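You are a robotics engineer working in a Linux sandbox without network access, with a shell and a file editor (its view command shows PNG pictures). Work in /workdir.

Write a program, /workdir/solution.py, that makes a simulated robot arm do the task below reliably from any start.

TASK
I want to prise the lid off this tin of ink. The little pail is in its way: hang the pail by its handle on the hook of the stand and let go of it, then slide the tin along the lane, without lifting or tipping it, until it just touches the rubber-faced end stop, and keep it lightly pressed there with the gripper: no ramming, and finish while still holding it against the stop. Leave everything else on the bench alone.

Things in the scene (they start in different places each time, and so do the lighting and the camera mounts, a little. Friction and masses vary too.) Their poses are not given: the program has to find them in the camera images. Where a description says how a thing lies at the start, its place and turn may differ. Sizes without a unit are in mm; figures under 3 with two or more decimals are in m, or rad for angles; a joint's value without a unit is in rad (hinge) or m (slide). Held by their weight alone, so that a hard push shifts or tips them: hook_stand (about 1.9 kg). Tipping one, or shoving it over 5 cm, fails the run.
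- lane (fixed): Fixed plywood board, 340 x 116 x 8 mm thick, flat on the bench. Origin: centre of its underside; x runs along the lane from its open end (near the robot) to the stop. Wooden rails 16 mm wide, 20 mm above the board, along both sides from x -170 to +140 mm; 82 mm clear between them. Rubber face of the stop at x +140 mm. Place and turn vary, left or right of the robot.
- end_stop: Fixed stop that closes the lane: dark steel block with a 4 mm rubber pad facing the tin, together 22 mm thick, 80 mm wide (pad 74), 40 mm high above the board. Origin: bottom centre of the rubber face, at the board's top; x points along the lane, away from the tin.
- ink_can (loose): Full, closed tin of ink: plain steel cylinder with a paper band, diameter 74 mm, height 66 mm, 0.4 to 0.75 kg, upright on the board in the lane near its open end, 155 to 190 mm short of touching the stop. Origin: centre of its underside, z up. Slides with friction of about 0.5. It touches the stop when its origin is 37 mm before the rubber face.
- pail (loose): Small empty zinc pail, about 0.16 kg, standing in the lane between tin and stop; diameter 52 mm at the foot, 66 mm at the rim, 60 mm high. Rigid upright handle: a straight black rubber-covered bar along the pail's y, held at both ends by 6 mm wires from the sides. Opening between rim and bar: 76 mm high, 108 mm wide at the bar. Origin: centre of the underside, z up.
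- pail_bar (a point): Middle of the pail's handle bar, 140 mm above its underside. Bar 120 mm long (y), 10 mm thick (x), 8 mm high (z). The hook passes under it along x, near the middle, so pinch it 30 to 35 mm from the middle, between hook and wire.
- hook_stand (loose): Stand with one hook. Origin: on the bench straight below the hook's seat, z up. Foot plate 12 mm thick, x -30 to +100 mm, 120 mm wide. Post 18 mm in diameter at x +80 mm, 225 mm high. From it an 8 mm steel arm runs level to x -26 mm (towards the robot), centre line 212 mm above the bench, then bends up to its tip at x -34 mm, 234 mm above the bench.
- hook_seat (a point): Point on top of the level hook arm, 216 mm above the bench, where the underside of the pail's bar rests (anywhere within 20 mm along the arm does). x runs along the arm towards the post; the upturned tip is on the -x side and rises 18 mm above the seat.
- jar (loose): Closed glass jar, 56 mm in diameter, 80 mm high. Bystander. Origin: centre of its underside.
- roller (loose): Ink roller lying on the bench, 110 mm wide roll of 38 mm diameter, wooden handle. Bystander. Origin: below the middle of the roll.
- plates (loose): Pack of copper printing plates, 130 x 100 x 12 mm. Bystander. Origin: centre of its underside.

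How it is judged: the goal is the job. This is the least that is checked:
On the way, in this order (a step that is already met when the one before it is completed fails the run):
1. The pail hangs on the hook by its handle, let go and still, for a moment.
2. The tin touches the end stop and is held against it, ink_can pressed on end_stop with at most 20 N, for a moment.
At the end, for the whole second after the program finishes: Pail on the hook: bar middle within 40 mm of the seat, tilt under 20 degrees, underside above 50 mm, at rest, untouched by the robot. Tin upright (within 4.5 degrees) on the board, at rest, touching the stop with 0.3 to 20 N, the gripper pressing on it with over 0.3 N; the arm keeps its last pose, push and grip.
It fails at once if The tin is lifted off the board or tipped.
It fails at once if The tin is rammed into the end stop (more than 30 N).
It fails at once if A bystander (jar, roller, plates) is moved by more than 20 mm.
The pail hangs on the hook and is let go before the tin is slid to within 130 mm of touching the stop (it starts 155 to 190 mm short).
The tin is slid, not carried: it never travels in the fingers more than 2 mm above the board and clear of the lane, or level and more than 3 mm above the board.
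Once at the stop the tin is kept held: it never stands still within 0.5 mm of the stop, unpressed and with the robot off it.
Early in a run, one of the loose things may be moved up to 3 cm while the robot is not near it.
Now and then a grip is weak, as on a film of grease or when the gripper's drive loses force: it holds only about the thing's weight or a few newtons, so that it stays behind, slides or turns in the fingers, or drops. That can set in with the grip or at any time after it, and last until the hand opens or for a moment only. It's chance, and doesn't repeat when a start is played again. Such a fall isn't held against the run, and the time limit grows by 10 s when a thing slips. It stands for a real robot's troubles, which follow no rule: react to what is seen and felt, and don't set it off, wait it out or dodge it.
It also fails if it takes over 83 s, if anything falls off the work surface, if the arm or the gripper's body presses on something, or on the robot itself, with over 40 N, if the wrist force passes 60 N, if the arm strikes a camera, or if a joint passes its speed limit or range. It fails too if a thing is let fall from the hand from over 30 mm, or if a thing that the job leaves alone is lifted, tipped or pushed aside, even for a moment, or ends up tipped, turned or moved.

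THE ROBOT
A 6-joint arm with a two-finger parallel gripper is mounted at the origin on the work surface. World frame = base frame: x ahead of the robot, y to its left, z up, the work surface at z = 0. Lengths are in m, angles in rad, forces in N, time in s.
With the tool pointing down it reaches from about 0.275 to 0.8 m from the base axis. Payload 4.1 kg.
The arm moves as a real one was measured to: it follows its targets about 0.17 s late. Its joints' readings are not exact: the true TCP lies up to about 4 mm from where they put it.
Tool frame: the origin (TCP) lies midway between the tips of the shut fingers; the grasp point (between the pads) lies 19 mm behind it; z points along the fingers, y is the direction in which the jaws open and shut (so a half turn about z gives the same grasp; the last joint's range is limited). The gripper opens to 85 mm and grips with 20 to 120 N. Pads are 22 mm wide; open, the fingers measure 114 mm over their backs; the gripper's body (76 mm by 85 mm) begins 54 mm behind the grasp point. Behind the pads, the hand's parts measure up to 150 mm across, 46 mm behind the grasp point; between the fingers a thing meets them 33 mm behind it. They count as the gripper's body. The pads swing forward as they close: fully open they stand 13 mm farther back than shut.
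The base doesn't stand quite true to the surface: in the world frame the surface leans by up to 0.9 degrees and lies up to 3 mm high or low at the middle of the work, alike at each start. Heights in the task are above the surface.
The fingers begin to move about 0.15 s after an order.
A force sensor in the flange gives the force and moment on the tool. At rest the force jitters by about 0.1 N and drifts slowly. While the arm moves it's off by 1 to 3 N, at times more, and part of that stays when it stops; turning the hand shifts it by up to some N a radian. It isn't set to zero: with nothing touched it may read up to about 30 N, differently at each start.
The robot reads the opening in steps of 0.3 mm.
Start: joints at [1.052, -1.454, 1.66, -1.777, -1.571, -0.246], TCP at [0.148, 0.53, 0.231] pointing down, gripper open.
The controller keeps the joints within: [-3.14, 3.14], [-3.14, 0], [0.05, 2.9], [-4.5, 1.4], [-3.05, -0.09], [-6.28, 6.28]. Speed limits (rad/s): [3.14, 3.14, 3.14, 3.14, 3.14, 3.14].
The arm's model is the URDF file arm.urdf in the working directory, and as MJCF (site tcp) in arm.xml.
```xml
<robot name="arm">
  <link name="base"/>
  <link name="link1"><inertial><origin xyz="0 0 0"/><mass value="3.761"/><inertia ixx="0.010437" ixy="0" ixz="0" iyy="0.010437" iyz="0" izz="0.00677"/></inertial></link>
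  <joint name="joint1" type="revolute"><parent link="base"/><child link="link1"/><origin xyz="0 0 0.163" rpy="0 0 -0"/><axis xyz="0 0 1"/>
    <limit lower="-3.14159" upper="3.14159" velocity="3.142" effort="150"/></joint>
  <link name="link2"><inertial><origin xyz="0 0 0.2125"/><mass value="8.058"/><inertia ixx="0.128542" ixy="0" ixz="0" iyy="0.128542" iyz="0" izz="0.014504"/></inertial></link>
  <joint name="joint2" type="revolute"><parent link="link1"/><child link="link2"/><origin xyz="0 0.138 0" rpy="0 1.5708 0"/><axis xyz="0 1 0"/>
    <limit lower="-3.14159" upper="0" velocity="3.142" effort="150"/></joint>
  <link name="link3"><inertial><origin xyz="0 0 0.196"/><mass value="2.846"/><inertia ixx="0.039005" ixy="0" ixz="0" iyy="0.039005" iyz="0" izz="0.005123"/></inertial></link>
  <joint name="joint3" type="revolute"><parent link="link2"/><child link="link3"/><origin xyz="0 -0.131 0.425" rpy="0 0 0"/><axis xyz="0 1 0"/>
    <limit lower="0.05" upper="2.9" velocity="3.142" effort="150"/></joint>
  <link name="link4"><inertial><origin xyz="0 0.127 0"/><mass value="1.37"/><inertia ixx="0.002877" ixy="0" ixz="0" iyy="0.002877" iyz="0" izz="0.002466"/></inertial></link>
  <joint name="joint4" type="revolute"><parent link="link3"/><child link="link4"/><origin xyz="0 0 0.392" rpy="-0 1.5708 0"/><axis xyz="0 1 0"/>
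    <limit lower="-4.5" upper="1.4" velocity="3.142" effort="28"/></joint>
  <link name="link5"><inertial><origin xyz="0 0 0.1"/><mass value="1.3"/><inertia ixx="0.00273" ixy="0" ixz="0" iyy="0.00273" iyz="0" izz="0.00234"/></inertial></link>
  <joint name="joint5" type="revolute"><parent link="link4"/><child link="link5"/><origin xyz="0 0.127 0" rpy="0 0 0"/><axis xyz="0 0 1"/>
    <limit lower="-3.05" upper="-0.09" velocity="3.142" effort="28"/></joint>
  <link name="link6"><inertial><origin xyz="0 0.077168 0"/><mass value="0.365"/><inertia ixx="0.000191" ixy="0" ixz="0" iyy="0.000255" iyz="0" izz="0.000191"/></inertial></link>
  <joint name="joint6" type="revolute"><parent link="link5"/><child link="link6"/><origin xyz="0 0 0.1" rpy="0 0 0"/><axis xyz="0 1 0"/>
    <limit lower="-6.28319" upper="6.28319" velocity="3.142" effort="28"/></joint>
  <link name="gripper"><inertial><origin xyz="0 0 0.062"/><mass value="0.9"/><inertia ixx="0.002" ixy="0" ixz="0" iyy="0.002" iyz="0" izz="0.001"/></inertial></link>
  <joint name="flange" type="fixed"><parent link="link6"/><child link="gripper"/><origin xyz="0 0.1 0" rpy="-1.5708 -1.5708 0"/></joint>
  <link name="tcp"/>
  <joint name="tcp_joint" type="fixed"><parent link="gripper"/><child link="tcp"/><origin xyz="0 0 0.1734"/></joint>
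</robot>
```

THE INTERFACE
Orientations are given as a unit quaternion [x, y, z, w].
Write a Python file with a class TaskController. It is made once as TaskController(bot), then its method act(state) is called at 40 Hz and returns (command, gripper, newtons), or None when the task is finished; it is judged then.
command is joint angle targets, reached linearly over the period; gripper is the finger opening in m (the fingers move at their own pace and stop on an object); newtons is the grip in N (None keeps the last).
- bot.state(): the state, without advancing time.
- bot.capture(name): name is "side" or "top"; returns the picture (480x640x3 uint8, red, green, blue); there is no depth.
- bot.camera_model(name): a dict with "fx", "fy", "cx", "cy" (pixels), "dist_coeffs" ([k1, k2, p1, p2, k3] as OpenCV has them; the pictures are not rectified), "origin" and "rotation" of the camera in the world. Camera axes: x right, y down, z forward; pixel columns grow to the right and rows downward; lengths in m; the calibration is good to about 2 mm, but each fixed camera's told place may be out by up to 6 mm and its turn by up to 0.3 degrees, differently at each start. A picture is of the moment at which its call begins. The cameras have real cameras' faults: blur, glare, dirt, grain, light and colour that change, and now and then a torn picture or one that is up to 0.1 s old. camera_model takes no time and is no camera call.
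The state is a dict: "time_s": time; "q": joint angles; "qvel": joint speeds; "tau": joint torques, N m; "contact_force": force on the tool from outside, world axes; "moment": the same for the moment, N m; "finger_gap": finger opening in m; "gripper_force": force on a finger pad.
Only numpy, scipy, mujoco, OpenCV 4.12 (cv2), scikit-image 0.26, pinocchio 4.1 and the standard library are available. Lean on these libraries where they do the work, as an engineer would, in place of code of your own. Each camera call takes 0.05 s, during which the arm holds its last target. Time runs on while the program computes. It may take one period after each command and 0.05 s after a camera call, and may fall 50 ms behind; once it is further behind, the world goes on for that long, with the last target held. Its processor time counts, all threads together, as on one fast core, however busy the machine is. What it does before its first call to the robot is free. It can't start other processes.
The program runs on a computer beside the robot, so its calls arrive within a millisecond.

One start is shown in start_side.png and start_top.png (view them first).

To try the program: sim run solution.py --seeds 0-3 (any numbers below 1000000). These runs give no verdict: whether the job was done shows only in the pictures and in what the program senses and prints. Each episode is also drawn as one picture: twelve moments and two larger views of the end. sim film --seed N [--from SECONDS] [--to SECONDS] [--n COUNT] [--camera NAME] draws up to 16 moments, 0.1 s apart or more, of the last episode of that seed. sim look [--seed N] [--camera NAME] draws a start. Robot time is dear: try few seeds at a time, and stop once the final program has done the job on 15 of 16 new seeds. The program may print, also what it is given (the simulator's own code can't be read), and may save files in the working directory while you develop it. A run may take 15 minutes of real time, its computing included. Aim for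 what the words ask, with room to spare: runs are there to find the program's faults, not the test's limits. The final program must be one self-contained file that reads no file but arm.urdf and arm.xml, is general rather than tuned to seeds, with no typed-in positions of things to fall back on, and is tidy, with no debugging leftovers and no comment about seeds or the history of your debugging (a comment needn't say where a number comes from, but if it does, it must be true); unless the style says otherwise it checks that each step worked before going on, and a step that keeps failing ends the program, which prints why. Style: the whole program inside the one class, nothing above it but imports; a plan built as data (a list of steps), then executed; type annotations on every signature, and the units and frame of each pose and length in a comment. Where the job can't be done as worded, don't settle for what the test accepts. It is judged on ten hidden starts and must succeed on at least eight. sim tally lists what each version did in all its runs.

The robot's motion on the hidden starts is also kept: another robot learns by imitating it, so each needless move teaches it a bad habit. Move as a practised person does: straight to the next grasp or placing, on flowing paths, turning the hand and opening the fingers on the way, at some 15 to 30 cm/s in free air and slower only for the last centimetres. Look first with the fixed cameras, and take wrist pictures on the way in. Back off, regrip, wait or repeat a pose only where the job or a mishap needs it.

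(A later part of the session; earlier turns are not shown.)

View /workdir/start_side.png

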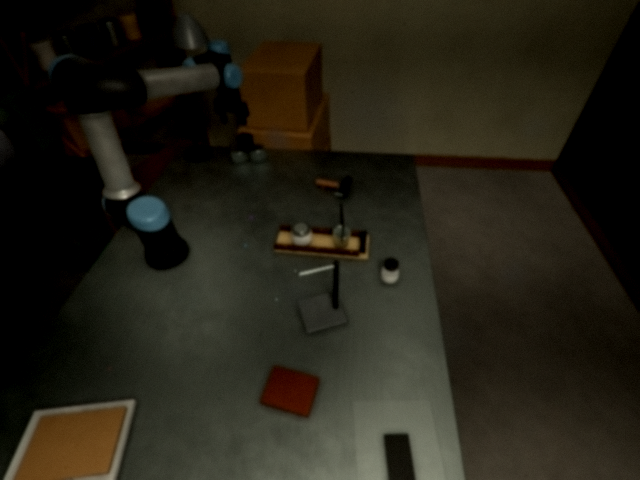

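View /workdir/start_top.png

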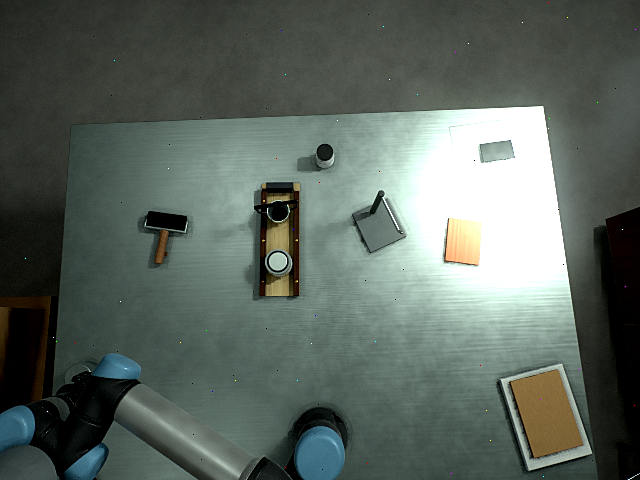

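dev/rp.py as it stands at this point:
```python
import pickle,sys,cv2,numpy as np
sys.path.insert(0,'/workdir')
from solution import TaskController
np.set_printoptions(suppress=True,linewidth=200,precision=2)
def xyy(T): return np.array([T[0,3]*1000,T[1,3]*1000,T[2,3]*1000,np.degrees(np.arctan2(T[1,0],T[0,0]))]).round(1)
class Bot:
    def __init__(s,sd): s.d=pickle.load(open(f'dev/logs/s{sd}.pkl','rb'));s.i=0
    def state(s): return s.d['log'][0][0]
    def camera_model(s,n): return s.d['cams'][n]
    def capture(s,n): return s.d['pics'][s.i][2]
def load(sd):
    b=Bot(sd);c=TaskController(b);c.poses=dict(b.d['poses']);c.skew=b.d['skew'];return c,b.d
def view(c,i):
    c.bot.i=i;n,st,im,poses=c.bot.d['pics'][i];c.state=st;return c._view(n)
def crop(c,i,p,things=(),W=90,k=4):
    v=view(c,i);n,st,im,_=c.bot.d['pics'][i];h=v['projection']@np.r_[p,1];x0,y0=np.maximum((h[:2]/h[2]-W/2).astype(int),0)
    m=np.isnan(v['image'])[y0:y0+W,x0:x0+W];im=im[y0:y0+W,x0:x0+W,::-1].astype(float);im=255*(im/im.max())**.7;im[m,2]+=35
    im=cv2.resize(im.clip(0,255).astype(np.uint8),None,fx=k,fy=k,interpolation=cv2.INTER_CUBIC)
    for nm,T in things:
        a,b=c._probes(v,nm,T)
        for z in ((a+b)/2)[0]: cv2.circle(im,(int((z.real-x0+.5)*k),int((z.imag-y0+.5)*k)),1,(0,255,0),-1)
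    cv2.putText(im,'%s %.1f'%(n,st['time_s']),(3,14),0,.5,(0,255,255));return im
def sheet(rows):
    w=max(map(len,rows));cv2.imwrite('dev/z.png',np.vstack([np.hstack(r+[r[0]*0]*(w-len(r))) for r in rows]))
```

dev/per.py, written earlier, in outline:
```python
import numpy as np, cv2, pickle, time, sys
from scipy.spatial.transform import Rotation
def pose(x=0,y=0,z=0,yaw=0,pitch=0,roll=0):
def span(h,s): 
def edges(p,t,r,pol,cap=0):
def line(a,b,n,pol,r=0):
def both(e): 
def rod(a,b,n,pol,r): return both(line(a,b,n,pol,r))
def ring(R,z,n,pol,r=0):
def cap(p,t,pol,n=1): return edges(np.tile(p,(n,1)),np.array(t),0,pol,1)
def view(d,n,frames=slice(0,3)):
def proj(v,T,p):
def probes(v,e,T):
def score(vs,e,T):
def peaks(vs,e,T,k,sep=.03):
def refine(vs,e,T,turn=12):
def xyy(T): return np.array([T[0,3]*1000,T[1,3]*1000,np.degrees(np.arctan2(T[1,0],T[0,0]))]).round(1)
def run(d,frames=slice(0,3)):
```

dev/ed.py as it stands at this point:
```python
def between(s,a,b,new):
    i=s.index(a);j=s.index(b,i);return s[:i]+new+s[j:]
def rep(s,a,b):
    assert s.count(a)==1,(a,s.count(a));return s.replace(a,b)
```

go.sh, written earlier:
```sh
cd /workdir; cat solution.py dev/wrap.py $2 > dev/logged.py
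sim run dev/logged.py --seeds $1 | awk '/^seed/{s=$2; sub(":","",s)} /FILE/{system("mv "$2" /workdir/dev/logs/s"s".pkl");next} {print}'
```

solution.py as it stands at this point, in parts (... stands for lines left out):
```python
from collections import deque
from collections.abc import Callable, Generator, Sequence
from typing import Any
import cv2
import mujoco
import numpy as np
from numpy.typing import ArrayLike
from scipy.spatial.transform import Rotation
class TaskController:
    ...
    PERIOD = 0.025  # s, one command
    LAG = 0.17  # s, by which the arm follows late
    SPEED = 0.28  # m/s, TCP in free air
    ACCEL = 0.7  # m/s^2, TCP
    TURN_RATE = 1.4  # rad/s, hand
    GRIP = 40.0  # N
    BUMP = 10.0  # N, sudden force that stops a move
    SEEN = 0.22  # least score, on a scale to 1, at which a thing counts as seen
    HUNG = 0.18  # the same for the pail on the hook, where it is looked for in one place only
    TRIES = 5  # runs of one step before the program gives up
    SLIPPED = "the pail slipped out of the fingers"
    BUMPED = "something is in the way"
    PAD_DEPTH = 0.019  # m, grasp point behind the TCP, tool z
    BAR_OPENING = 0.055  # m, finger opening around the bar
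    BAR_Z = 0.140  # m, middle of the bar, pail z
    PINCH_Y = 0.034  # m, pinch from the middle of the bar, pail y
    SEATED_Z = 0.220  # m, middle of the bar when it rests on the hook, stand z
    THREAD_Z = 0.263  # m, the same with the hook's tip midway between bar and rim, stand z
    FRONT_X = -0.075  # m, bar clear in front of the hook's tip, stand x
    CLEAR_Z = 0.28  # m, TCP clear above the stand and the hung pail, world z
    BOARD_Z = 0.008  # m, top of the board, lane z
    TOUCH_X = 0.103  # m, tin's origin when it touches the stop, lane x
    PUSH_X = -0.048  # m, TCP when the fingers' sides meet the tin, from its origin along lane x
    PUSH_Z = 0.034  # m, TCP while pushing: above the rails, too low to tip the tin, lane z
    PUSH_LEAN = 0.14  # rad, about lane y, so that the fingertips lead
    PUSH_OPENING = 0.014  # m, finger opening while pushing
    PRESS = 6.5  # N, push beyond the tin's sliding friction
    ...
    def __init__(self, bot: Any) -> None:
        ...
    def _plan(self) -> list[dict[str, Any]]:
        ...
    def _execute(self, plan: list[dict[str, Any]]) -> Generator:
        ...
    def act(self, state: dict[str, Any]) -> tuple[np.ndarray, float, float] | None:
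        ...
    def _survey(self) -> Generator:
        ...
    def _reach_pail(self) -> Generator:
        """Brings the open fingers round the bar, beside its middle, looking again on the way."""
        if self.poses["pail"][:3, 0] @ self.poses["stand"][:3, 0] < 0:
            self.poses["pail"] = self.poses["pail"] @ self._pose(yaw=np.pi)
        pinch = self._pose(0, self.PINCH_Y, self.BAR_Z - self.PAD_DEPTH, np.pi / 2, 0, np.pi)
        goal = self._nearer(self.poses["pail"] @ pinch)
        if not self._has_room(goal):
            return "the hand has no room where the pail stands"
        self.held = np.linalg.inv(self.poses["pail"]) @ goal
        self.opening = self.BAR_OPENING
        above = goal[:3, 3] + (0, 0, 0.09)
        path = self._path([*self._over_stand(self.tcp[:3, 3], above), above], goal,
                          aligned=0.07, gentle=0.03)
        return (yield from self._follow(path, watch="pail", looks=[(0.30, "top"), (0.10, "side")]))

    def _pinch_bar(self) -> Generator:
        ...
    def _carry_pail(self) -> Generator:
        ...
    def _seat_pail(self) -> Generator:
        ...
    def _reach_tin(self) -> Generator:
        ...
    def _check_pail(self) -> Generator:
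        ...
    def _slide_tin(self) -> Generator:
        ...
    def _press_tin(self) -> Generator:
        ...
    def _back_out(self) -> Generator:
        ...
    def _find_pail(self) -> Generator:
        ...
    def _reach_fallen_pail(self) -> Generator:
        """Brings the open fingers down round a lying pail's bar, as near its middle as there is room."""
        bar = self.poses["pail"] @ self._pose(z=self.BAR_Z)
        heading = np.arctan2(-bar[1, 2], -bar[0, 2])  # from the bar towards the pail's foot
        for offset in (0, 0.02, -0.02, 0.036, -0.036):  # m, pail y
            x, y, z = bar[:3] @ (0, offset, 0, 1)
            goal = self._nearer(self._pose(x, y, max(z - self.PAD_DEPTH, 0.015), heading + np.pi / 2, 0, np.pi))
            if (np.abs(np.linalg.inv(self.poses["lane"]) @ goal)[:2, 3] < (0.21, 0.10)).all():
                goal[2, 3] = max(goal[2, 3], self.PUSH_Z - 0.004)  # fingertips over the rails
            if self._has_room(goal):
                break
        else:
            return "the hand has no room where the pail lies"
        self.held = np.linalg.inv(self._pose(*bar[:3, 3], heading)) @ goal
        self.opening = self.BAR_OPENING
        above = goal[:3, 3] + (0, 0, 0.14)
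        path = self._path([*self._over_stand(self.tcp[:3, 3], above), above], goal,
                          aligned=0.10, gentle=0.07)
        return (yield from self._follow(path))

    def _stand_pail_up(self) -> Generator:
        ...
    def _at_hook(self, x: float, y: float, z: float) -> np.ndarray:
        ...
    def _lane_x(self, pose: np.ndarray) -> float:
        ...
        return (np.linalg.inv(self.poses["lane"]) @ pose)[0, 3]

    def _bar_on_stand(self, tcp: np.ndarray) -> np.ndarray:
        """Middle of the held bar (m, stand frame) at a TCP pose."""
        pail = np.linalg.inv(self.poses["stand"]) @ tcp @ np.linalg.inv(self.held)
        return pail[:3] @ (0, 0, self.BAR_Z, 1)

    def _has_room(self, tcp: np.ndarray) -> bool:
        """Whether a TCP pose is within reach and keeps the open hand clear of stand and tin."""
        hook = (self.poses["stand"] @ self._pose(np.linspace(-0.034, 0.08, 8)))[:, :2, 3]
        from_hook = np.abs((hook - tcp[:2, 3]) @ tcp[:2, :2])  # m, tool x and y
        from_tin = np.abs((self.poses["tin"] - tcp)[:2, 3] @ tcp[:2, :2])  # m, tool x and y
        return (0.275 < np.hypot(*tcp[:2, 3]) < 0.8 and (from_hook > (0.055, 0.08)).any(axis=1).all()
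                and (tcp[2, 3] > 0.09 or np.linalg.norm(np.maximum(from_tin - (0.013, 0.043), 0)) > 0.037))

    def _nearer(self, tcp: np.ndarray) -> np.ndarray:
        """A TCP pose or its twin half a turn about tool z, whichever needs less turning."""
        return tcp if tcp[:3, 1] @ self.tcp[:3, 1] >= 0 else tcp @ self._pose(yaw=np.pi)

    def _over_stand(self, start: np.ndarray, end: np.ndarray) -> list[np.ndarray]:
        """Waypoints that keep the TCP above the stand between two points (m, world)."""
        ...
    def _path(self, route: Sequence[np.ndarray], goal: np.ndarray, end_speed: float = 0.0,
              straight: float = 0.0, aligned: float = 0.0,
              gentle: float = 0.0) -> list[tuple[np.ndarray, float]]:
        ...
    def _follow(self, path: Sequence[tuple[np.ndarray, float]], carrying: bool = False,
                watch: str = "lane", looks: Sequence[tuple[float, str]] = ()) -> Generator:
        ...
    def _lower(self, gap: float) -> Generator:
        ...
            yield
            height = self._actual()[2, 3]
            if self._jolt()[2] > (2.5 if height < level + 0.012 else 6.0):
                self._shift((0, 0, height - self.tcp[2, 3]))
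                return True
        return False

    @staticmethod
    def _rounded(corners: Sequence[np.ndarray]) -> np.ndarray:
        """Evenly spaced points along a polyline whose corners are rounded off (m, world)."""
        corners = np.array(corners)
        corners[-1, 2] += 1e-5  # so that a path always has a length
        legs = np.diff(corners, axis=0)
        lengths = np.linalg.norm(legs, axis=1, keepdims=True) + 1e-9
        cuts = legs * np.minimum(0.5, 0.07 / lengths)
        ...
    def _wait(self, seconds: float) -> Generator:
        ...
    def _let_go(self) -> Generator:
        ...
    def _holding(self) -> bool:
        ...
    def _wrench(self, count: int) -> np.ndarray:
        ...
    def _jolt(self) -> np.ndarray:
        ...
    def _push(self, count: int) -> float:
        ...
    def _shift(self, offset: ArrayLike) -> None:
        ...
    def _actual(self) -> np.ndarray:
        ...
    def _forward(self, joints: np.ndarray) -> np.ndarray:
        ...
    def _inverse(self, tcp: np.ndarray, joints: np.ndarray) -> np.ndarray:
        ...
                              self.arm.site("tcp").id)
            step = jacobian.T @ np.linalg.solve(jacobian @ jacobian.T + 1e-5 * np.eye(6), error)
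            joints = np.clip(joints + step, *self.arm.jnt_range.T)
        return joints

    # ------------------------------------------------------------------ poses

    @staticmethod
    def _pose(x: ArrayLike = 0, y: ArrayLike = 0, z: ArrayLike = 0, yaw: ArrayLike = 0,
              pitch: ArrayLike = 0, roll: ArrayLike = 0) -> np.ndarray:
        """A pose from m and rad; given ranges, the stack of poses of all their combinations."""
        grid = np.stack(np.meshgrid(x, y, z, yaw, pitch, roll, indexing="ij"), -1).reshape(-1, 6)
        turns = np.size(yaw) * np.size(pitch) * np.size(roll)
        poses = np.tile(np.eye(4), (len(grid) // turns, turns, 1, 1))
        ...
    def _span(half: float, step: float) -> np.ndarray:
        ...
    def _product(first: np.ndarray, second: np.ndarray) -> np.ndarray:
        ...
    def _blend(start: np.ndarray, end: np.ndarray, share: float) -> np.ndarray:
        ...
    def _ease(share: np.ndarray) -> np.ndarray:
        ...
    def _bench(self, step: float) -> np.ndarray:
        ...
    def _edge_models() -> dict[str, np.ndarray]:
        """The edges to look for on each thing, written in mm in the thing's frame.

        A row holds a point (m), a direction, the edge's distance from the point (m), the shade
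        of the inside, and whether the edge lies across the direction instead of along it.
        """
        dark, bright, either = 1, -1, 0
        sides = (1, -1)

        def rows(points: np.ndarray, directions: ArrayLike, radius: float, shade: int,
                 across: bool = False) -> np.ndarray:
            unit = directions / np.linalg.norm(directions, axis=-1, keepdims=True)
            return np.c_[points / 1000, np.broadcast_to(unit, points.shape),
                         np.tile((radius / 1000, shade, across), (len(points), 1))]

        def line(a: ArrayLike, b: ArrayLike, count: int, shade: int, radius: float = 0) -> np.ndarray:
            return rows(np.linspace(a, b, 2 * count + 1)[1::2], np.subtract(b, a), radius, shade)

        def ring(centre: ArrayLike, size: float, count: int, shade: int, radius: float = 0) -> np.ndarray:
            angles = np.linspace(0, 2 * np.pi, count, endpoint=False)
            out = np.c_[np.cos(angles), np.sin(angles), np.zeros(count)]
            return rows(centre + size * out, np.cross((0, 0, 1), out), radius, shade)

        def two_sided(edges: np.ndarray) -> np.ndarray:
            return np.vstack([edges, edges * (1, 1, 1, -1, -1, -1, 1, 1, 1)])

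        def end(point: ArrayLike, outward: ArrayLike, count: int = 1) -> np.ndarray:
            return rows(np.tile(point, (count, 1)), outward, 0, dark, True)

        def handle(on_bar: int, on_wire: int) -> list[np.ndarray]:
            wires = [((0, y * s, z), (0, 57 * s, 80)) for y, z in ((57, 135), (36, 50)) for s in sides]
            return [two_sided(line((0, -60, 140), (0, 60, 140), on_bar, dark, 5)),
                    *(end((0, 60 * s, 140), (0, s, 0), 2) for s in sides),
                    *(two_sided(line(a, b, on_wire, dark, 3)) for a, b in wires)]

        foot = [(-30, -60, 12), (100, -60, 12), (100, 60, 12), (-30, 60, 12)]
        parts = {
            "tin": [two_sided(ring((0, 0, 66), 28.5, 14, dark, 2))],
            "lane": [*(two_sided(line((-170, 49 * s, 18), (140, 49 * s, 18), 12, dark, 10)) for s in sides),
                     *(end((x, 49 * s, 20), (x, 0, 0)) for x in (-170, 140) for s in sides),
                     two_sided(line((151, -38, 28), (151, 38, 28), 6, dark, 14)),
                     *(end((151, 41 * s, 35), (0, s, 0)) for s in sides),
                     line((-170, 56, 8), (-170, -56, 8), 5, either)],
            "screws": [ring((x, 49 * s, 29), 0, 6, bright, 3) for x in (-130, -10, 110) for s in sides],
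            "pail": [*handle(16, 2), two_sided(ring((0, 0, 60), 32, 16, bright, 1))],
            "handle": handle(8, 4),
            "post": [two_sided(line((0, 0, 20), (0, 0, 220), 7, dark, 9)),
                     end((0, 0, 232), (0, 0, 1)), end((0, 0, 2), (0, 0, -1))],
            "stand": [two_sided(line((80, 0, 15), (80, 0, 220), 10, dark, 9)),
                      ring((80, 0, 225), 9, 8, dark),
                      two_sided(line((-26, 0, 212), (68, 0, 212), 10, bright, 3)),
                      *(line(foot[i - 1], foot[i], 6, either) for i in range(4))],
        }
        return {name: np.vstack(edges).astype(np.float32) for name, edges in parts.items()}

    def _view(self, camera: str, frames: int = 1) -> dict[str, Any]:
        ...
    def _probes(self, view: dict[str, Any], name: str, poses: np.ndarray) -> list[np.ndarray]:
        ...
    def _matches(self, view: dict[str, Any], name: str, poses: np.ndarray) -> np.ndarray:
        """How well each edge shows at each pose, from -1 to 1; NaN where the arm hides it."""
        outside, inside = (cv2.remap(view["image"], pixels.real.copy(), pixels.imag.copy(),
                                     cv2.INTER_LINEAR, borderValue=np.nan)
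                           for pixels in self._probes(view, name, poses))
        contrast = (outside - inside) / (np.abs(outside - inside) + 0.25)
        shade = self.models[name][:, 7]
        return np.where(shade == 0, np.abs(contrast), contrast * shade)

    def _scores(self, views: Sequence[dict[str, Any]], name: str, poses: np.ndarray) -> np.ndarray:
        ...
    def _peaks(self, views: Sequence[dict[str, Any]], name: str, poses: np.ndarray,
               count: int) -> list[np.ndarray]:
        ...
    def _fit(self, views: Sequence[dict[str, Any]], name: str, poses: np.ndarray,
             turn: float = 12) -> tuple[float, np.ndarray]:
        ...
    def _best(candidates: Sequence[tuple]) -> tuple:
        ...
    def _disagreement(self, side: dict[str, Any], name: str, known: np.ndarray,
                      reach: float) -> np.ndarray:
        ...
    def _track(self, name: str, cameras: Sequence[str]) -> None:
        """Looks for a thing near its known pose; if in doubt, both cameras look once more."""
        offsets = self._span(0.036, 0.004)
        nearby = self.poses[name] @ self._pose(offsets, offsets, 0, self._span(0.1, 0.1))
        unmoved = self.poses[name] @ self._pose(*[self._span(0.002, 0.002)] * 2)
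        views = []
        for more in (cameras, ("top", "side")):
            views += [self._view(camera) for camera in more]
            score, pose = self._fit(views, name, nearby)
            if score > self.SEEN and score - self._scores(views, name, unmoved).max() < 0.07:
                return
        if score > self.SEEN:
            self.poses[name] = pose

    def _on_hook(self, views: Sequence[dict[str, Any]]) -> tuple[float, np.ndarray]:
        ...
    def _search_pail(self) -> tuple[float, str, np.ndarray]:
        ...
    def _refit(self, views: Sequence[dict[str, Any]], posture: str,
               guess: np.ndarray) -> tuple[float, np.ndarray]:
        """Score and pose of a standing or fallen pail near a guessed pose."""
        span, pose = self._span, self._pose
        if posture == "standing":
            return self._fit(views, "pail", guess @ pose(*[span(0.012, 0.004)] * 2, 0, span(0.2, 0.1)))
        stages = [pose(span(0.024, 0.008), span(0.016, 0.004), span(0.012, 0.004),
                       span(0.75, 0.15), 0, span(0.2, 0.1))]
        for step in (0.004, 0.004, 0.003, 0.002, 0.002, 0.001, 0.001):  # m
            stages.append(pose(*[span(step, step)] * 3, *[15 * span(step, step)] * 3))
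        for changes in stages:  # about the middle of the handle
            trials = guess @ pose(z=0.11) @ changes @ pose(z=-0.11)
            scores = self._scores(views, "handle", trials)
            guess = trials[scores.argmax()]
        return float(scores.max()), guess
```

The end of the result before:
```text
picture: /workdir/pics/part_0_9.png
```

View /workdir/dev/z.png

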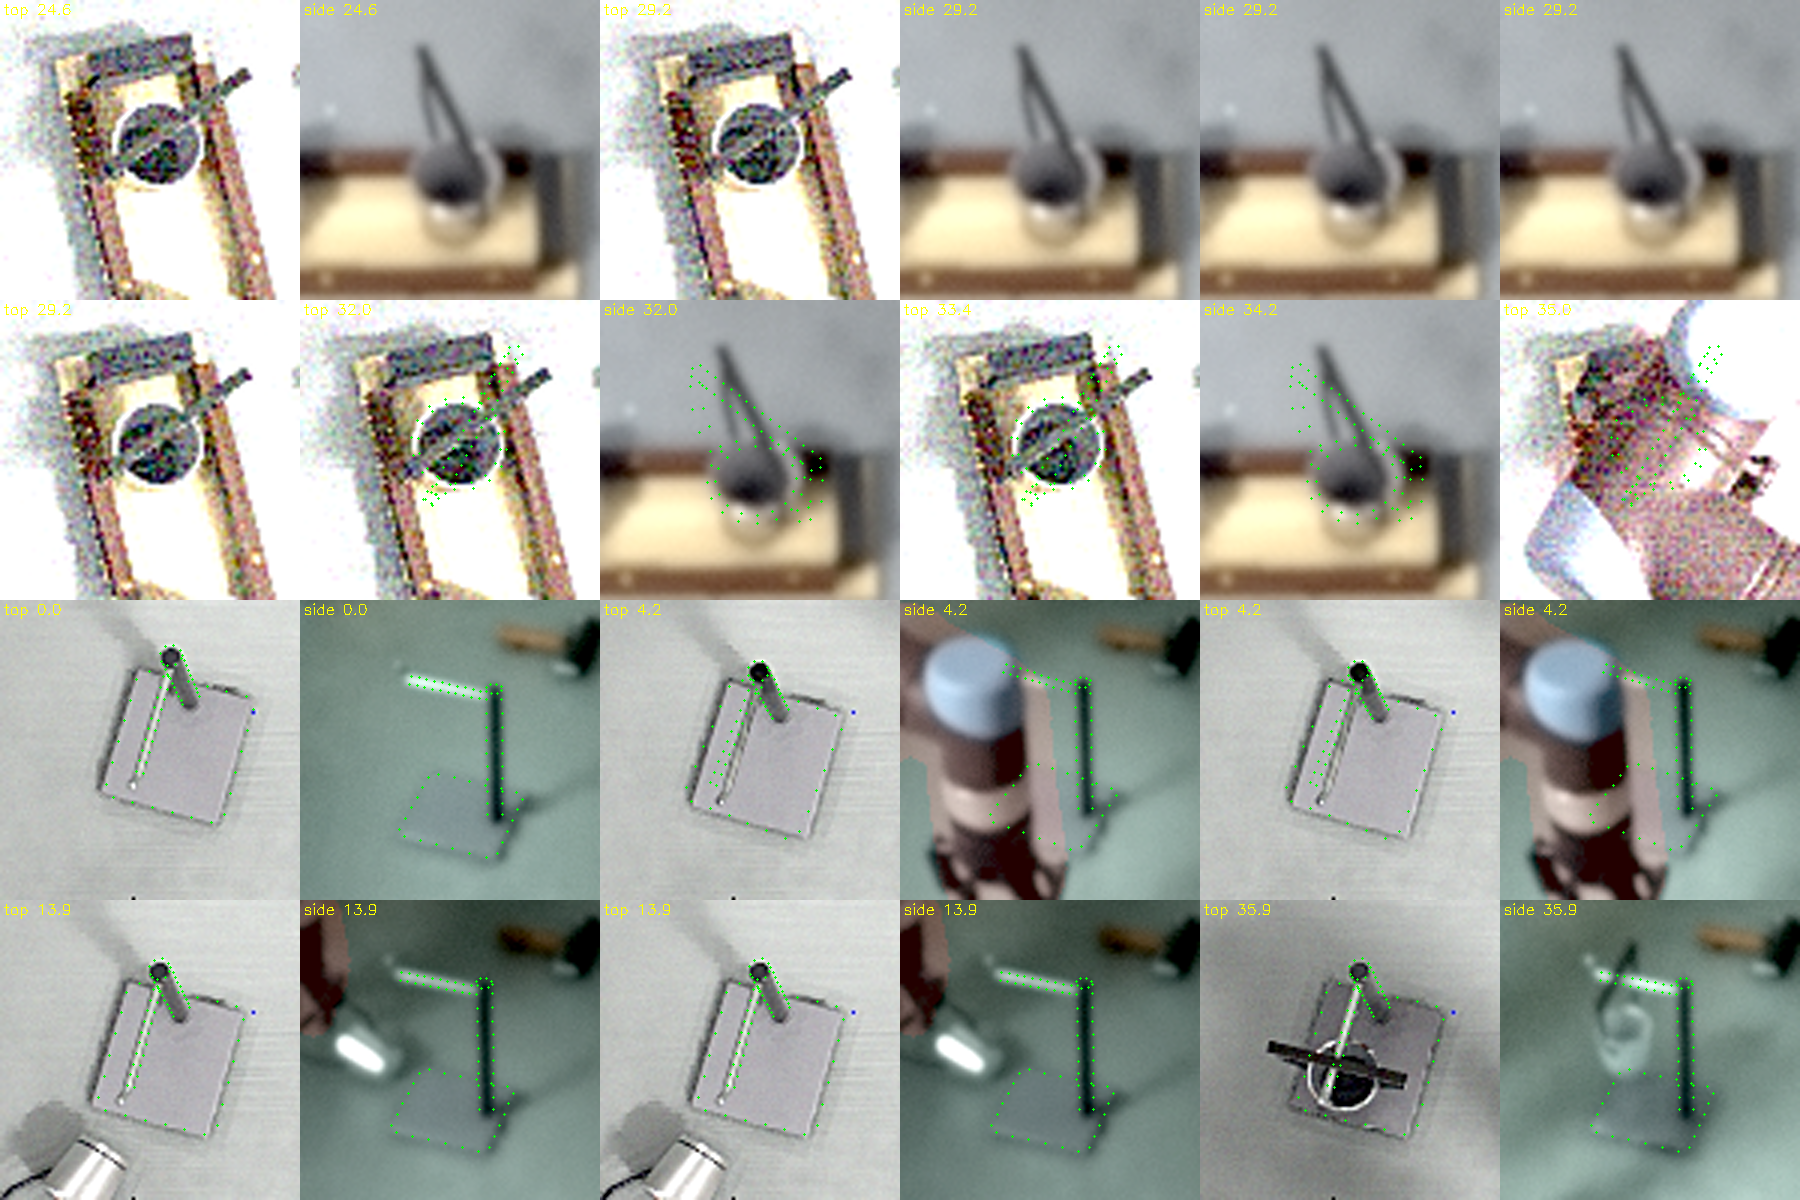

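```bash
cd /workdir; cp dev/logs/s12.pkl dev/logs/sr12.pkl; cp dev/logs/s9.pkl dev/logs/sr9.pkl; cat > dev/b.py <<'E'
from rp import *
class B2:
    def __init__(s,sd): s.d=pickle.load(open(f'dev/data/s{sd}.pkl','rb'));s.k=0
    def state(s): return s.d['state']
    def camera_model(s,n): return s.d[n+'_m']
    def capture(s,n): s.k+=1;return s.d[n][s.k%5]
def variant(c,tv,arm,k):
    m=c.models['stand'];a=m[m[:,7]==-1].copy();a[:,7]=0
    if arm=='either': m[m[:,7]==-1,7]=0
    if arm=='both': c.models['stand']=np.vstack([m,a])
    def M(view,name,poses):
        o,i=c._probes(view,name,poses)
        o,i,mid=(cv2.remap(view["image"],p.real.copy(),p.imag.copy(),cv2.INTER_LINEAR,borderValue=np.nan) for p in(o,i,(o+i)/2))
        e=np.abs(o-mid)+np.abs(mid-i) if tv else np.abs(o-i);sh=c.models[name][:,7]
        return np.where(sh==0,e/(e+k),sh*(o-i)/(np.abs(o-i)+.25))
    c._matches=M
if __name__=='__main__':
 for var in [(0,'bright',.25),(1,'bright',.25),(1,'both',.25),(1,'either',.25),(1,'both',.15),(0,'both',.25)]:
    dy=[];dp=[]
    for sd in range(24):
        c=TaskController(B2(sd));variant(c,*var);next(c._survey());S=c.poses['stand'];o=c._span(.012,.003)
        G=S@c._pose(o,o,0,c._span(.18,.03));f=[xyy(c._fit([c._view(n)],'stand',G)[1]) for n in('top','side')]
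        dy.append(f[0][3]-f[1][3]);dp.append(np.hypot(*(f[0]-xyy(S))[:2]))
    x=[]
    for sd,i in(('r12',8),(1,8)):
        c,d=load(sd);variant(c,*var);S=c.poses['stand'];x.append(xyy(c._fit([view(c,i)],'stand',S@c._pose(o,o,0,c._span(.18,.03)))[1])-xyy(S))
    print(var,'yaw top-side rms %.1f max %.1f'%(np.sqrt(np.mean(np.square(dy))),np.abs(dy).max()),'repeat max %.1f'%max(dp),x)
E
OMP_NUM_THREADS=1 python dev/b.py
```

```text
(0, 'bright', 0.25) yaw top-side rms 2.2 max 4.2 repeat max 9.0 [array([ 1.2, 12.4,  0. , -8.3]), array([ 3. ,  1.8,  0. , -5.8])]
(1, 'bright', 0.25) yaw top-side rms 2.3 max 4.2 repeat max 3.1 [array([ 1.6, 12.2,  0. , -8. ]), array([ 3.5,  1.3,  0. , -4.4])]
(1, 'both', 0.25) yaw top-side rms 2.2 max 4.8 repeat max 10.8 [array([ 2.1, 10.7,  0. , -6.6]), array([ 3.5,  1.3,  0. , -4.4])]
(1, 'either', 0.25) yaw top-side rms 2.7 max 9.0 repeat max 3.4 [array([-1.8,  5.1,  0. , -3.5]), array([ 0.7, -8. ,  0. ,  0.4])]
(1, 'both', 0.15) yaw top-side rms 2.2 max 3.8 repeat max 10.8 [array([ 2. , 10.3,  0. , -6.2]), array([ 3.5,  1.3,  0. , -4.8])]
(0, 'both', 0.25) yaw top-side rms 1.7 max 3.8 repeat max 9.9 [array([ 1.2, 10.4,  0. , -6.9]), array([ 3.5,  1.3,  0. , -5.1])]
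```

```bash
cd /workdir; cat > dev/b2.py <<'E'
from b import *
import per
def variant(c,offs,arm,k):
    m=c.models['stand'];m=m[m[:,7]!=0];N=8;ex=[]
    for o,z in offs:
        f=[(-30-o,-60-o,z),(100+o,-60-o,z),(100+o,60+o,z),(-30-o,60+o,z)]
        ex+=[per.line(f[i-1],f[i],N,0) for i in range(4)]
    if arm>=1: ex+=[per.rod((-26,0,212),(60,0,212),N,0,3)]
    if arm>=2: ex+=[per.line((-26,0,212),(60,0,212),N,0)]
    if arm==3: m=m[m[:,7]==1]
    c.models['stand']=np.vstack([m]+ex).astype(np.float32);old=c._matches
    def M(view,name,poses):
        if name!='stand': return old(view,name,poses)
        o,i=(cv2.remap(view["image"],p.real.copy(),p.imag.copy(),cv2.INTER_LINEAR,borderValue=np.nan) for p in c._probes(view,name,poses))
        sh=c.models[name][:,7];d=(o-i)/(np.abs(o-i)+np.where(sh==0,k,.25));r=d*sh
        g=d[:,sh==0].reshape(len(d),-1,N);r[:,sh==0]=(g*np.sign(np.nansum(g,2,keepdims=True))).reshape(len(d),-1)
        return r
    c._matches=M
A=[(0,12)];Bb=[(0,12),(1,0)];C=[(-2,12),(2,12)]
for var in [(A,0,.25),(A,2,.25),(Bb,2,.25),(C,2,.25),(C,1,.25),(C,3,.25),(C,2,.12),(Bb,2,.12),(A,2,.12)]:
    dy=[];dp=[]
    for sd in range(24):
        c=TaskController(B2(sd));variant(c,*var);next(c._survey());S=c.poses['stand'];o=c._span(.012,.002)
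        G=S@c._pose(o,o,0,c._span(.18,.03));f=[xyy(c._fit([c._view(n)],'stand',G)[1]) for n in('top','side')]
        dy.append(f[0][3]-f[1][3]);dp.append(np.hypot(*(f[0]-xyy(S))[:2]))
    x=[]
    for sd,i in(('r12',8),(1,8)):
        c,d=load(sd);variant(c,*var);S=c.poses['stand'];x.append(xyy(c._fit([view(c,i)],'stand',S@c._pose(o,o,0,c._span(.18,.03)))[1])-xyy(S))
    print(var,'rms %.1f max %.1f'%(np.sqrt(np.mean(np.square(dy))),np.abs(dy).max()),'repeat max %.1f'%max(dp),x)
E
OMP_NUM_THREADS=1 python dev/b2.py
```

```text
([(0, 12)], 0, 0.25) rms 1.7 max 3.1 repeat max 5.5 [array([ 4.1,  9.7,  0. , -3.1]), array([ 8.2, -0.2,  0. , -2. ])]
([(0, 12)], 2, 0.25) rms 1.4 max 2.8 repeat max 9.9 [array([ 3.6,  8.8,  0. , -2.5]), array([ 8.2, -0.7,  0. , -2. ])]
([(0, 12), (1, 0)], 2, 0.25) rms 1.3 max 3.5 repeat max 9.9 [array([ 4.6,  9.8,  0. , -2.5]), array([ 8.7, -0.6,  0. , -1.3])]
([(-2, 12), (2, 12)], 2, 0.25) rms 1.5 max 4.2 repeat max 9.9 [array([ 2.2,  8.8,  0. , -2.5]), array([ 5.4,  0.1,  0. , -1.7])]
([(-2, 12), (2, 12)], 1, 0.25) rms 1.7 max 3.8 repeat max 11.2 [array([-1.3,  9.2,  0. , -3.1]), array([ 9.2, -0.1,  0. , -2. ])]
([(-2, 12), (2, 12)], 3, 0.25) rms 1.4 max 3.4 repeat max 4.4 [array([-3.1,  4.8,  0. , -2.5]), array([-0.7, -5.9,  0. , -0.6])]
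([(-2, 12), (2, 12)], 2, 0.12) rms 1.5 max 4.5 repeat max 9.8 [array([ 2.2,  8.8,  0. , -2.5]), array([ 4.9, -0.4,  0. , -1.3])]
([(0, 12), (1, 0)], 2, 0.12) rms 1.5 max 4.8 repeat max 10.2 [array([ 4.1,  7.8,  0. , -2.1]), array([ 4.7, -0.2,  0. , -1.3])]
([(0, 12)], 2, 0.12) rms 1.5 max 3.8 repeat max 9.9 [array([ 3.6,  8.8,  0. , -2.5]), array([ 7.9, -0.8,  0. , -2. ])]
```

```bash
cd /workdir; sed -i 's/^for var in \[/if __name__=="__main__":\n  for var in [/' dev/b2.py; cat > dev/b3.py <<'E'
from b2 import *
def show(c,v,im,T,txt):
    a,b=c._probes(v,'stand',T);m=((a+b)/2)[0];x0,y0=int(m.real.mean()-39),int(m.imag.mean()-45);k=4
    im=im[y0:y0+84,x0:x0+79,::-1].astype(float);im=cv2.resize((255*im/im.max()).astype(np.uint8),None,fx=k,fy=k,interpolation=cv2.INTER_CUBIC)
    for z in m: cv2.circle(im,(int((z.real-x0+.5)*k),int((z.imag-y0+.5)*k)),1,(0,0,255),-1)
    cv2.putText(im,txt,(3,14),0,.5,(255,0,0));return im
r=[]
for sd in range(24):
    c=TaskController(B2(sd));variant(c,A,3,.25);next(c._survey());r.append(show(c,c.first_view,c.bot.d['top'][1],c.poses['stand'],str(sd)))
for sd,i in(('r12',8),(1,8),(5,8),(7,8),(3,8),('r9',8)):
    c,d=load(sd);variant(c,A,3,.25);S=c.poses['stand'];o=c._span(.012,.002);v=view(c,i);T=c._fit([v],'stand',S@c._pose(o,o,0,c._span(.18,.03)))[1]
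    r.append(show(c,v,d['pics'][i][2],T,str(sd)+str(xyy(T)-xyy(S))))
sheet([r[i:i+6] for i in range(0,30,6)])
E
OMP_NUM_THREADS=1 python dev/b3.py
```

View /workdir/dev/z.png

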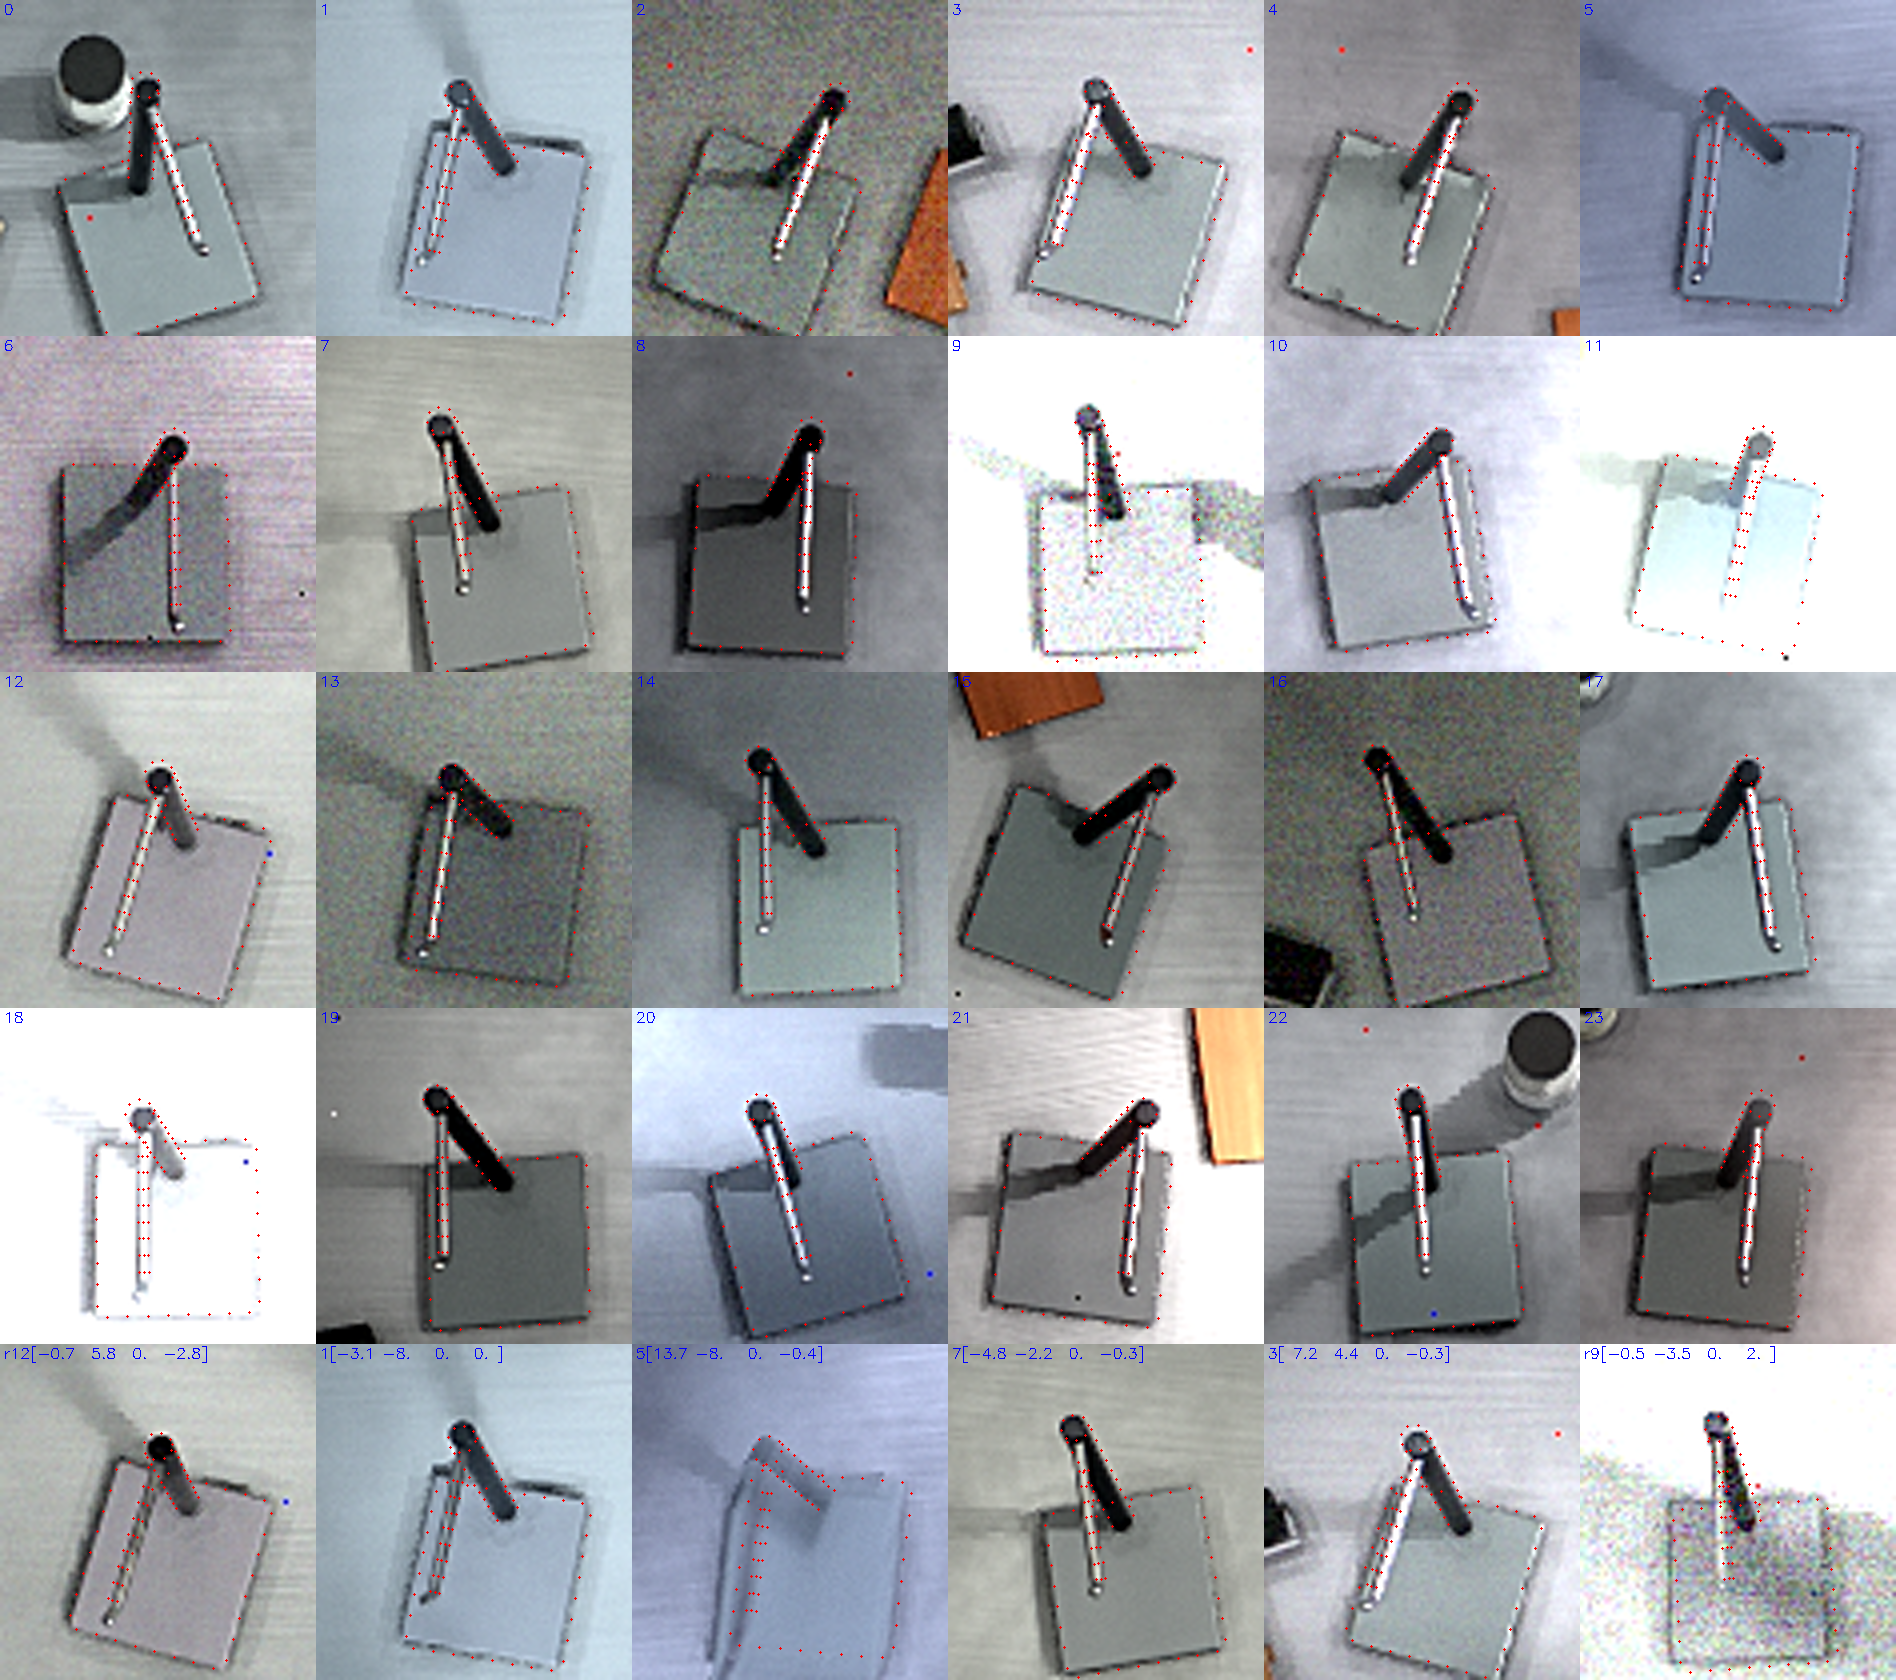

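```bash
cd /workdir; cat > dev/e4.py <<'E'
from ed import *
s=open('solution.py').read()
s=rep(s,'(-170, -56, 8), 5, either)','(-170, -56, 8), run, either)')
s=rep(s,'''                      ring((80, 0, 225), 9, 8, dark),
                      two_sided(line((-26, 0, 212), (68, 0, 212), 10, bright, 3)),
                      *(line(foot[i - 1], foot[i], 6, either)''','''                      ring((80, 0, 225), 9, 14, dark),
                      two_sided(line((-26, 0, 212), (60, 0, 212), run, either, 3)),
                      line((-26, 0, 212), (60, 0, 212), run, either),
                      *(line(foot[i - 1], foot[i], run, either)''')
s=rep(s,'    @staticmethod\n    def _edge_models()','    def _edge_models(self)')
s=rep(s,'''instead of along it.
''','''instead of along it.
        Edges of either shade come in straight runs of RUN rows, which must agree in shade.
''')
s=rep(s,'        sides = (1, -1)\n','        sides, run = (1, -1), self.RUN\n')
s=rep(s,'    TRIES =','    RUN = 8  # samples along an edge whose shade depends on the light\n    TRIES =')
s=rep(s,'''        return np.where(shade == 0, np.abs(contrast), contrast * shade)
''','''        matches = contrast * shade
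        if not shade.all():
            runs = contrast[:, shade == 0].reshape(len(contrast), -1, self.RUN)
            runs = runs * np.sign(np.nansum(runs, axis=2, keepdims=True))
            matches[:, shade == 0] = runs.reshape(len(contrast), -1)
        return matches
''')
s=rep(s,'.max() < 0.07','.max() < 0.05')
s=rep(s,'''            return self._fit(views, "pail", guess @ pose(*[span(0.012, 0.004)] * 2, 0, span(0.2, 0.1)))''','''            nearby = pose(span(0.012, 0.003), span(0.012, 0.003), 0, span(np.pi / 2, 0.06))
            return self._fit(views, "pail", guess @ nearby)''')
s=rep(s,'''        for offset in (0, 0.02, -0.02, 0.036, -0.036):  # m, pail y
''','''        openings, offsets = (self.BAR_OPENING, 0.03), (0, 0.02, -0.02, 0.036, -0.036)  # m; pail y
        for opening, offset in itertools.product(openings, offsets):
''')
s=rep(s,'if self._has_room(goal):','if self._has_room(goal, opening):')
s=rep(s,'not self._has_room(goal)','not self._has_room(goal, self.BAR_OPENING)')
s=rep(s,'heading)) @ goal\n        self.opening = self.BAR_OPENING','heading)) @ goal\n        self.opening = opening')
s=between(s,'    def _has_room','    def _nearer','''    def _has_room(self, tcp: np.ndarray, opening: float) -> bool:
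        """Whether a TCP pose is within reach and clear of stand and tin at a finger opening (m)."""
        hook = (self.poses["stand"] @ self._pose(np.linspace(-0.034, 0.08, 8)))[:, :2, 3]
        from_hook = np.abs((hook - tcp[:2, 3]) @ tcp[:2, :2])  # m, tool x and y
        from_tin = np.abs((self.poses["tin"] - tcp)[:2, 3] @ tcp[:2, :2])  # m, tool x and y
        fingers_to_tin = np.linalg.norm(np.maximum(from_tin - (0.013, 0.015 + opening / 2), 0))
        return (0.275 < np.hypot(*tcp[:2, 3]) < 0.8
                and (from_hook > (0.055, 0.08)).any(axis=1).all()
                and (tcp[2, 3] > 0.09 or fingers_to_tin > 0.037))

''')
s='import itertools\n'+s
open('solution.py','w').write(s)
E
python dev/e4.py
cat > dev/stay.py <<'E'

_W=TaskController
class TaskController(_W):
    t0=None
    def hook(s,r):
        if s.t0 is None and s.state['gripper_force']>20: s.t0=s.state['time_s']+0.03
        if s.t0 and 0<s.state['time_s']-s.t0<.5: return r[0],0.0108,r[2]
        return r
E
cat > dev/tilt.py <<'E'

_W=TaskController
class TaskController(_W):
    def _carry_pail(s):
        P=s._pose(0,s.PINCH_Y,s.BAR_Z); s.held=P@s._pose(roll=.28)@np.linalg.inv(P)@s.held
        return (yield from super()._carry_pail())
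    def _check_pail(s):
        for i in range(14): s._view('top')
        return (yield from super()._check_pail())
    def _execute(s,plan):
        yield from super()._execute(plan)
        for i in range(14): s._view('top')
        s._view('side')
E
cat > dev/sw.py <<'E'
from rp import *
for sd in sys.argv[1:]:
    c,d=load(sd);S=c.poses['stand'];T=c._on_hook([view(c,-2)])[1]@c._pose(z=.14)
    G=T@c._pose(c._span(.002,.001),c._span(.002,.001),0,c._span(.04,.02),c._span(.06,.03),c._span(.36,.01))@c._pose(z=-.14);o=[]
    for i,p in enumerate(d['pics']):
        if p[0]=='top' and p[1]['time_s']>9.5:
            s=c._scores([view(c,i)],'pail',G);o.append('%.0f:%.1f'%(p[1]['time_s'],np.degrees(G[s.argmax()][2,1])))
    print(sd,*o)
E
bash dev/go.sh 14 dev/stay.py; bash dev/go.sh 15-16 dev/tilt.py; bash dev/go.sh 8 dev/drop.py; python dev/sw.py 15 16
```

```text
seed 14: ran (25.66 s, 2.06 s of it while the program computed)
  peaks (forces smoothed over 0.04 s; joint_speed as a share of its limit): {'wrist_N': 10.28, 'joint_speed': 0.26}
  printed:
    {'tin': [449.9, -150.4, 8.0, 0.0], 'lane': [516.1, -136.7, 0.0, 12.5], 'pail': [576.7, -124.2, 8.0, -1.2], 'stand': [638.3, 251.6, 0.0, 4.7]}
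      0.5 s  survey: done
      4.2 s  reach pail: done
           track 4.2 stand ['top', 'side'] [21.6, -4.8, 0.0, -0.3]
      4.7 s  pinch bar: done
      5.4 s  carry pail: the pail slipped out of the fingers
           hook 0.05 [-20.0, -16.0, 220.0, 6.1] roll 0
           search 0.39 standing [577.8, -123.4, 144.0, 178.0] [0. 0. 1.]
      9.8 s  find pail: standing
           track 11.0 pail ['side'] [0.0, 0.0, 0.0, 0.0]
     12.0 s  reach pail: done
     12.5 s  pinch bar: done
     15.1 s  carry pail: done
     16.2 s  seat pail: done
     19.5 s  reach tin: done
           hook 0.43 [0.0, 0.5, 220.0, 0.3] roll 0
     19.7 s  check pail: done
     23.4 s  slide tin: done
     24.3 s  press tin: done
    Finished, pressing the tin on the stop with 6.2 N.
seed 14 drawn, picture: /workdir/pics/film_42_14.png
1 run
seed 15: ran (18.27 s, 0.32 s of it while the program computed)
  peaks (forces smoothed over 0.04 s; joint_speed as a share of its limit): {'wrist_N': 11.82, 'joint_speed': 0.63}
  printed:
    {'tin': [469.1, 149.9, 8.0, 0.0], 'lane': [522.7, 134.3, 0.0, -15.6], 'pail': [588.6, 112.6, 8.0, -22.6], 'stand': [481.0, -317.2, 0.0, -19.7]}
      0.5 s  survey: done
      3.6 s  reach pail: done
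      4.2 s  pinch bar: done
           track 6.0 stand ['side'] [18.5, 16.3, 0.0, 0.0]
      7.1 s  carry pail: done
      7.7 s  seat pail: done
     10.7 s  reach tin: done
           hook 0.44 [1.8, 1.8, 220.0, 0.3] roll 4
     11.6 s  check pail: done
     15.2 s  slide tin: done
     16.1 s  press tin: done
    Finished, pressing the tin on the stop with 6.1 N.
seed 16: ran (18.45 s, 0.28 s of it while the program computed)
  peaks (forces smoothed over 0.04 s; joint_speed as a share of its limit): {'wrist_N': 11.52, 'joint_speed': 0.43}
  printed:
    {'tin': [407.3, -107.9, 8.0, 0.0], 'lane': [467.8, -112.2, 0.0, -5.3], 'pail': [528.9, -115.8, 8.0, 3.5], 'stand': [649.6, 296.1, 0.0, 20.4]}
      0.5 s  survey: done
      4.1 s  reach pail: done
           track 4.1 stand ['top', 'side'] [-7.7, -16.6, 0.0, -1.0]
      4.6 s  pinch bar: done
      7.2 s  carry pail: done
      7.7 s  seat pail: done
     10.9 s  reach tin: done
           hook 0.37 [-1.2, 3.1, 220.0, -1.4] roll -12
     11.8 s  check pail: done
     15.5 s  slide tin: done
     16.3 s  press tin: done
    Finished, pressing the tin on the stop with 6.0 N.
seed 15 drawn, picture: /workdir/pics/film_44_15.png
seed 16 drawn, picture: /workdir/pics/film_44_16.png
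2 run
seed 8: ran (53.88 s, 6.97 s of it while the program computed)
  peaks (forces smoothed over 0.04 s; joint_speed as a share of its limit): {'wrist_N': 10.31, 'joint_speed': 0.5}
  printed:
    {'tin': [365.6, 310.7, 8.0, 0.0], 'lane': [436.7, 323.2, 0.0, 9.8], 'pail': [478.0, 333.4, 8.0, -2.9], 'stand': [565.7, -154.3, 0.0, -1.5]}
      0.5 s  survey: done
      2.8 s  reach pail: done
           track 2.8 stand ['top', 'side'] [15.1, 3.1, 0.0, -0.3]
    drop at 4.170090697358083
      3.4 s  pinch bar: done
      4.7 s  carry pail: the pail slipped out of the fingers
           hook 0.11 [25.4, 15.1, 220.0, 7.8] roll 4
           search 0.36 fallen [371.7, 250.1, 36.6, 61.4] [-0.78 -0.62  0.08]
      9.4 s  find pail: fallen
     11.5 s  reach fallen pail: done
     12.1 s  pinch fallen bar: done
     18.4 s  stand pail up: done
           hook 0.11 [25.3, 15.1, 220.0, 7.4] roll 4
           search 0.42 fallen [548.8, 143.7, 46.7, -141.0] [-0.96 -0.26 -0.06]
     23.9 s  find pail: fallen
     26.3 s  reach fallen pail: done
     26.9 s  pinch fallen bar: done
     32.9 s  stand pail up: done
           hook 0.11 [25.3, 15.1, 220.0, 7.4] roll 4
           search 0.44 standing [511.2, 330.6, 144.0, 133.5] [0. 0. 1.]
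     37.4 s  find pail: standing
     39.6 s  reach pail: done
     40.1 s  pinch bar: done
     43.1 s  carry pail: done
     44.6 s  seat pail: done
     48.0 s  reach tin: done
           hook 0.52 [1.8, -11.4, 220.0, 1.0] roll 8
     48.1 s  check pail: done
     51.6 s  slide tin: done
     52.5 s  press tin: done
    Finished, pressing the tin on the stop with 6.2 N.
seed 8 drawn, picture: /workdir/pics/film_45_8.png
1 run
15 11:6.3 11:11.4 11:-9.1 11:-15.3 11:-16.4 11:-16.4 11:-13.1 11:-5.7 11:-4.6 11:11.4 11:11.9 11:15.3 11:13.6 11:11.9 11:5.1 16:6.9 16:5.7 16:4.6 16:5.1 16:-2.3 16:-4.6 16:-6.3 16:-6.3 16:-5.1 16:-5.2 16:-2.3 16:0.6 16:3.4 16:5.1
16 11:-16.9 11:-18.6 11:-13.6 11:-9.1 11:-1.7 11:2.9 11:6.9 11:8.0 11:6.3 11:4.6 11:-2.3 11:-7.4 11:-12.5 11:-17.5 11:-18.0 16:-1.7 16:-7.4 16:-6.3 16:-8.0 16:-6.9 16:-8.0 16:-5.1 16:-4.0 16:-4.0 16:-1.7 16:-1.7 16:-2.9 16:-3.4 16:-4.0
```

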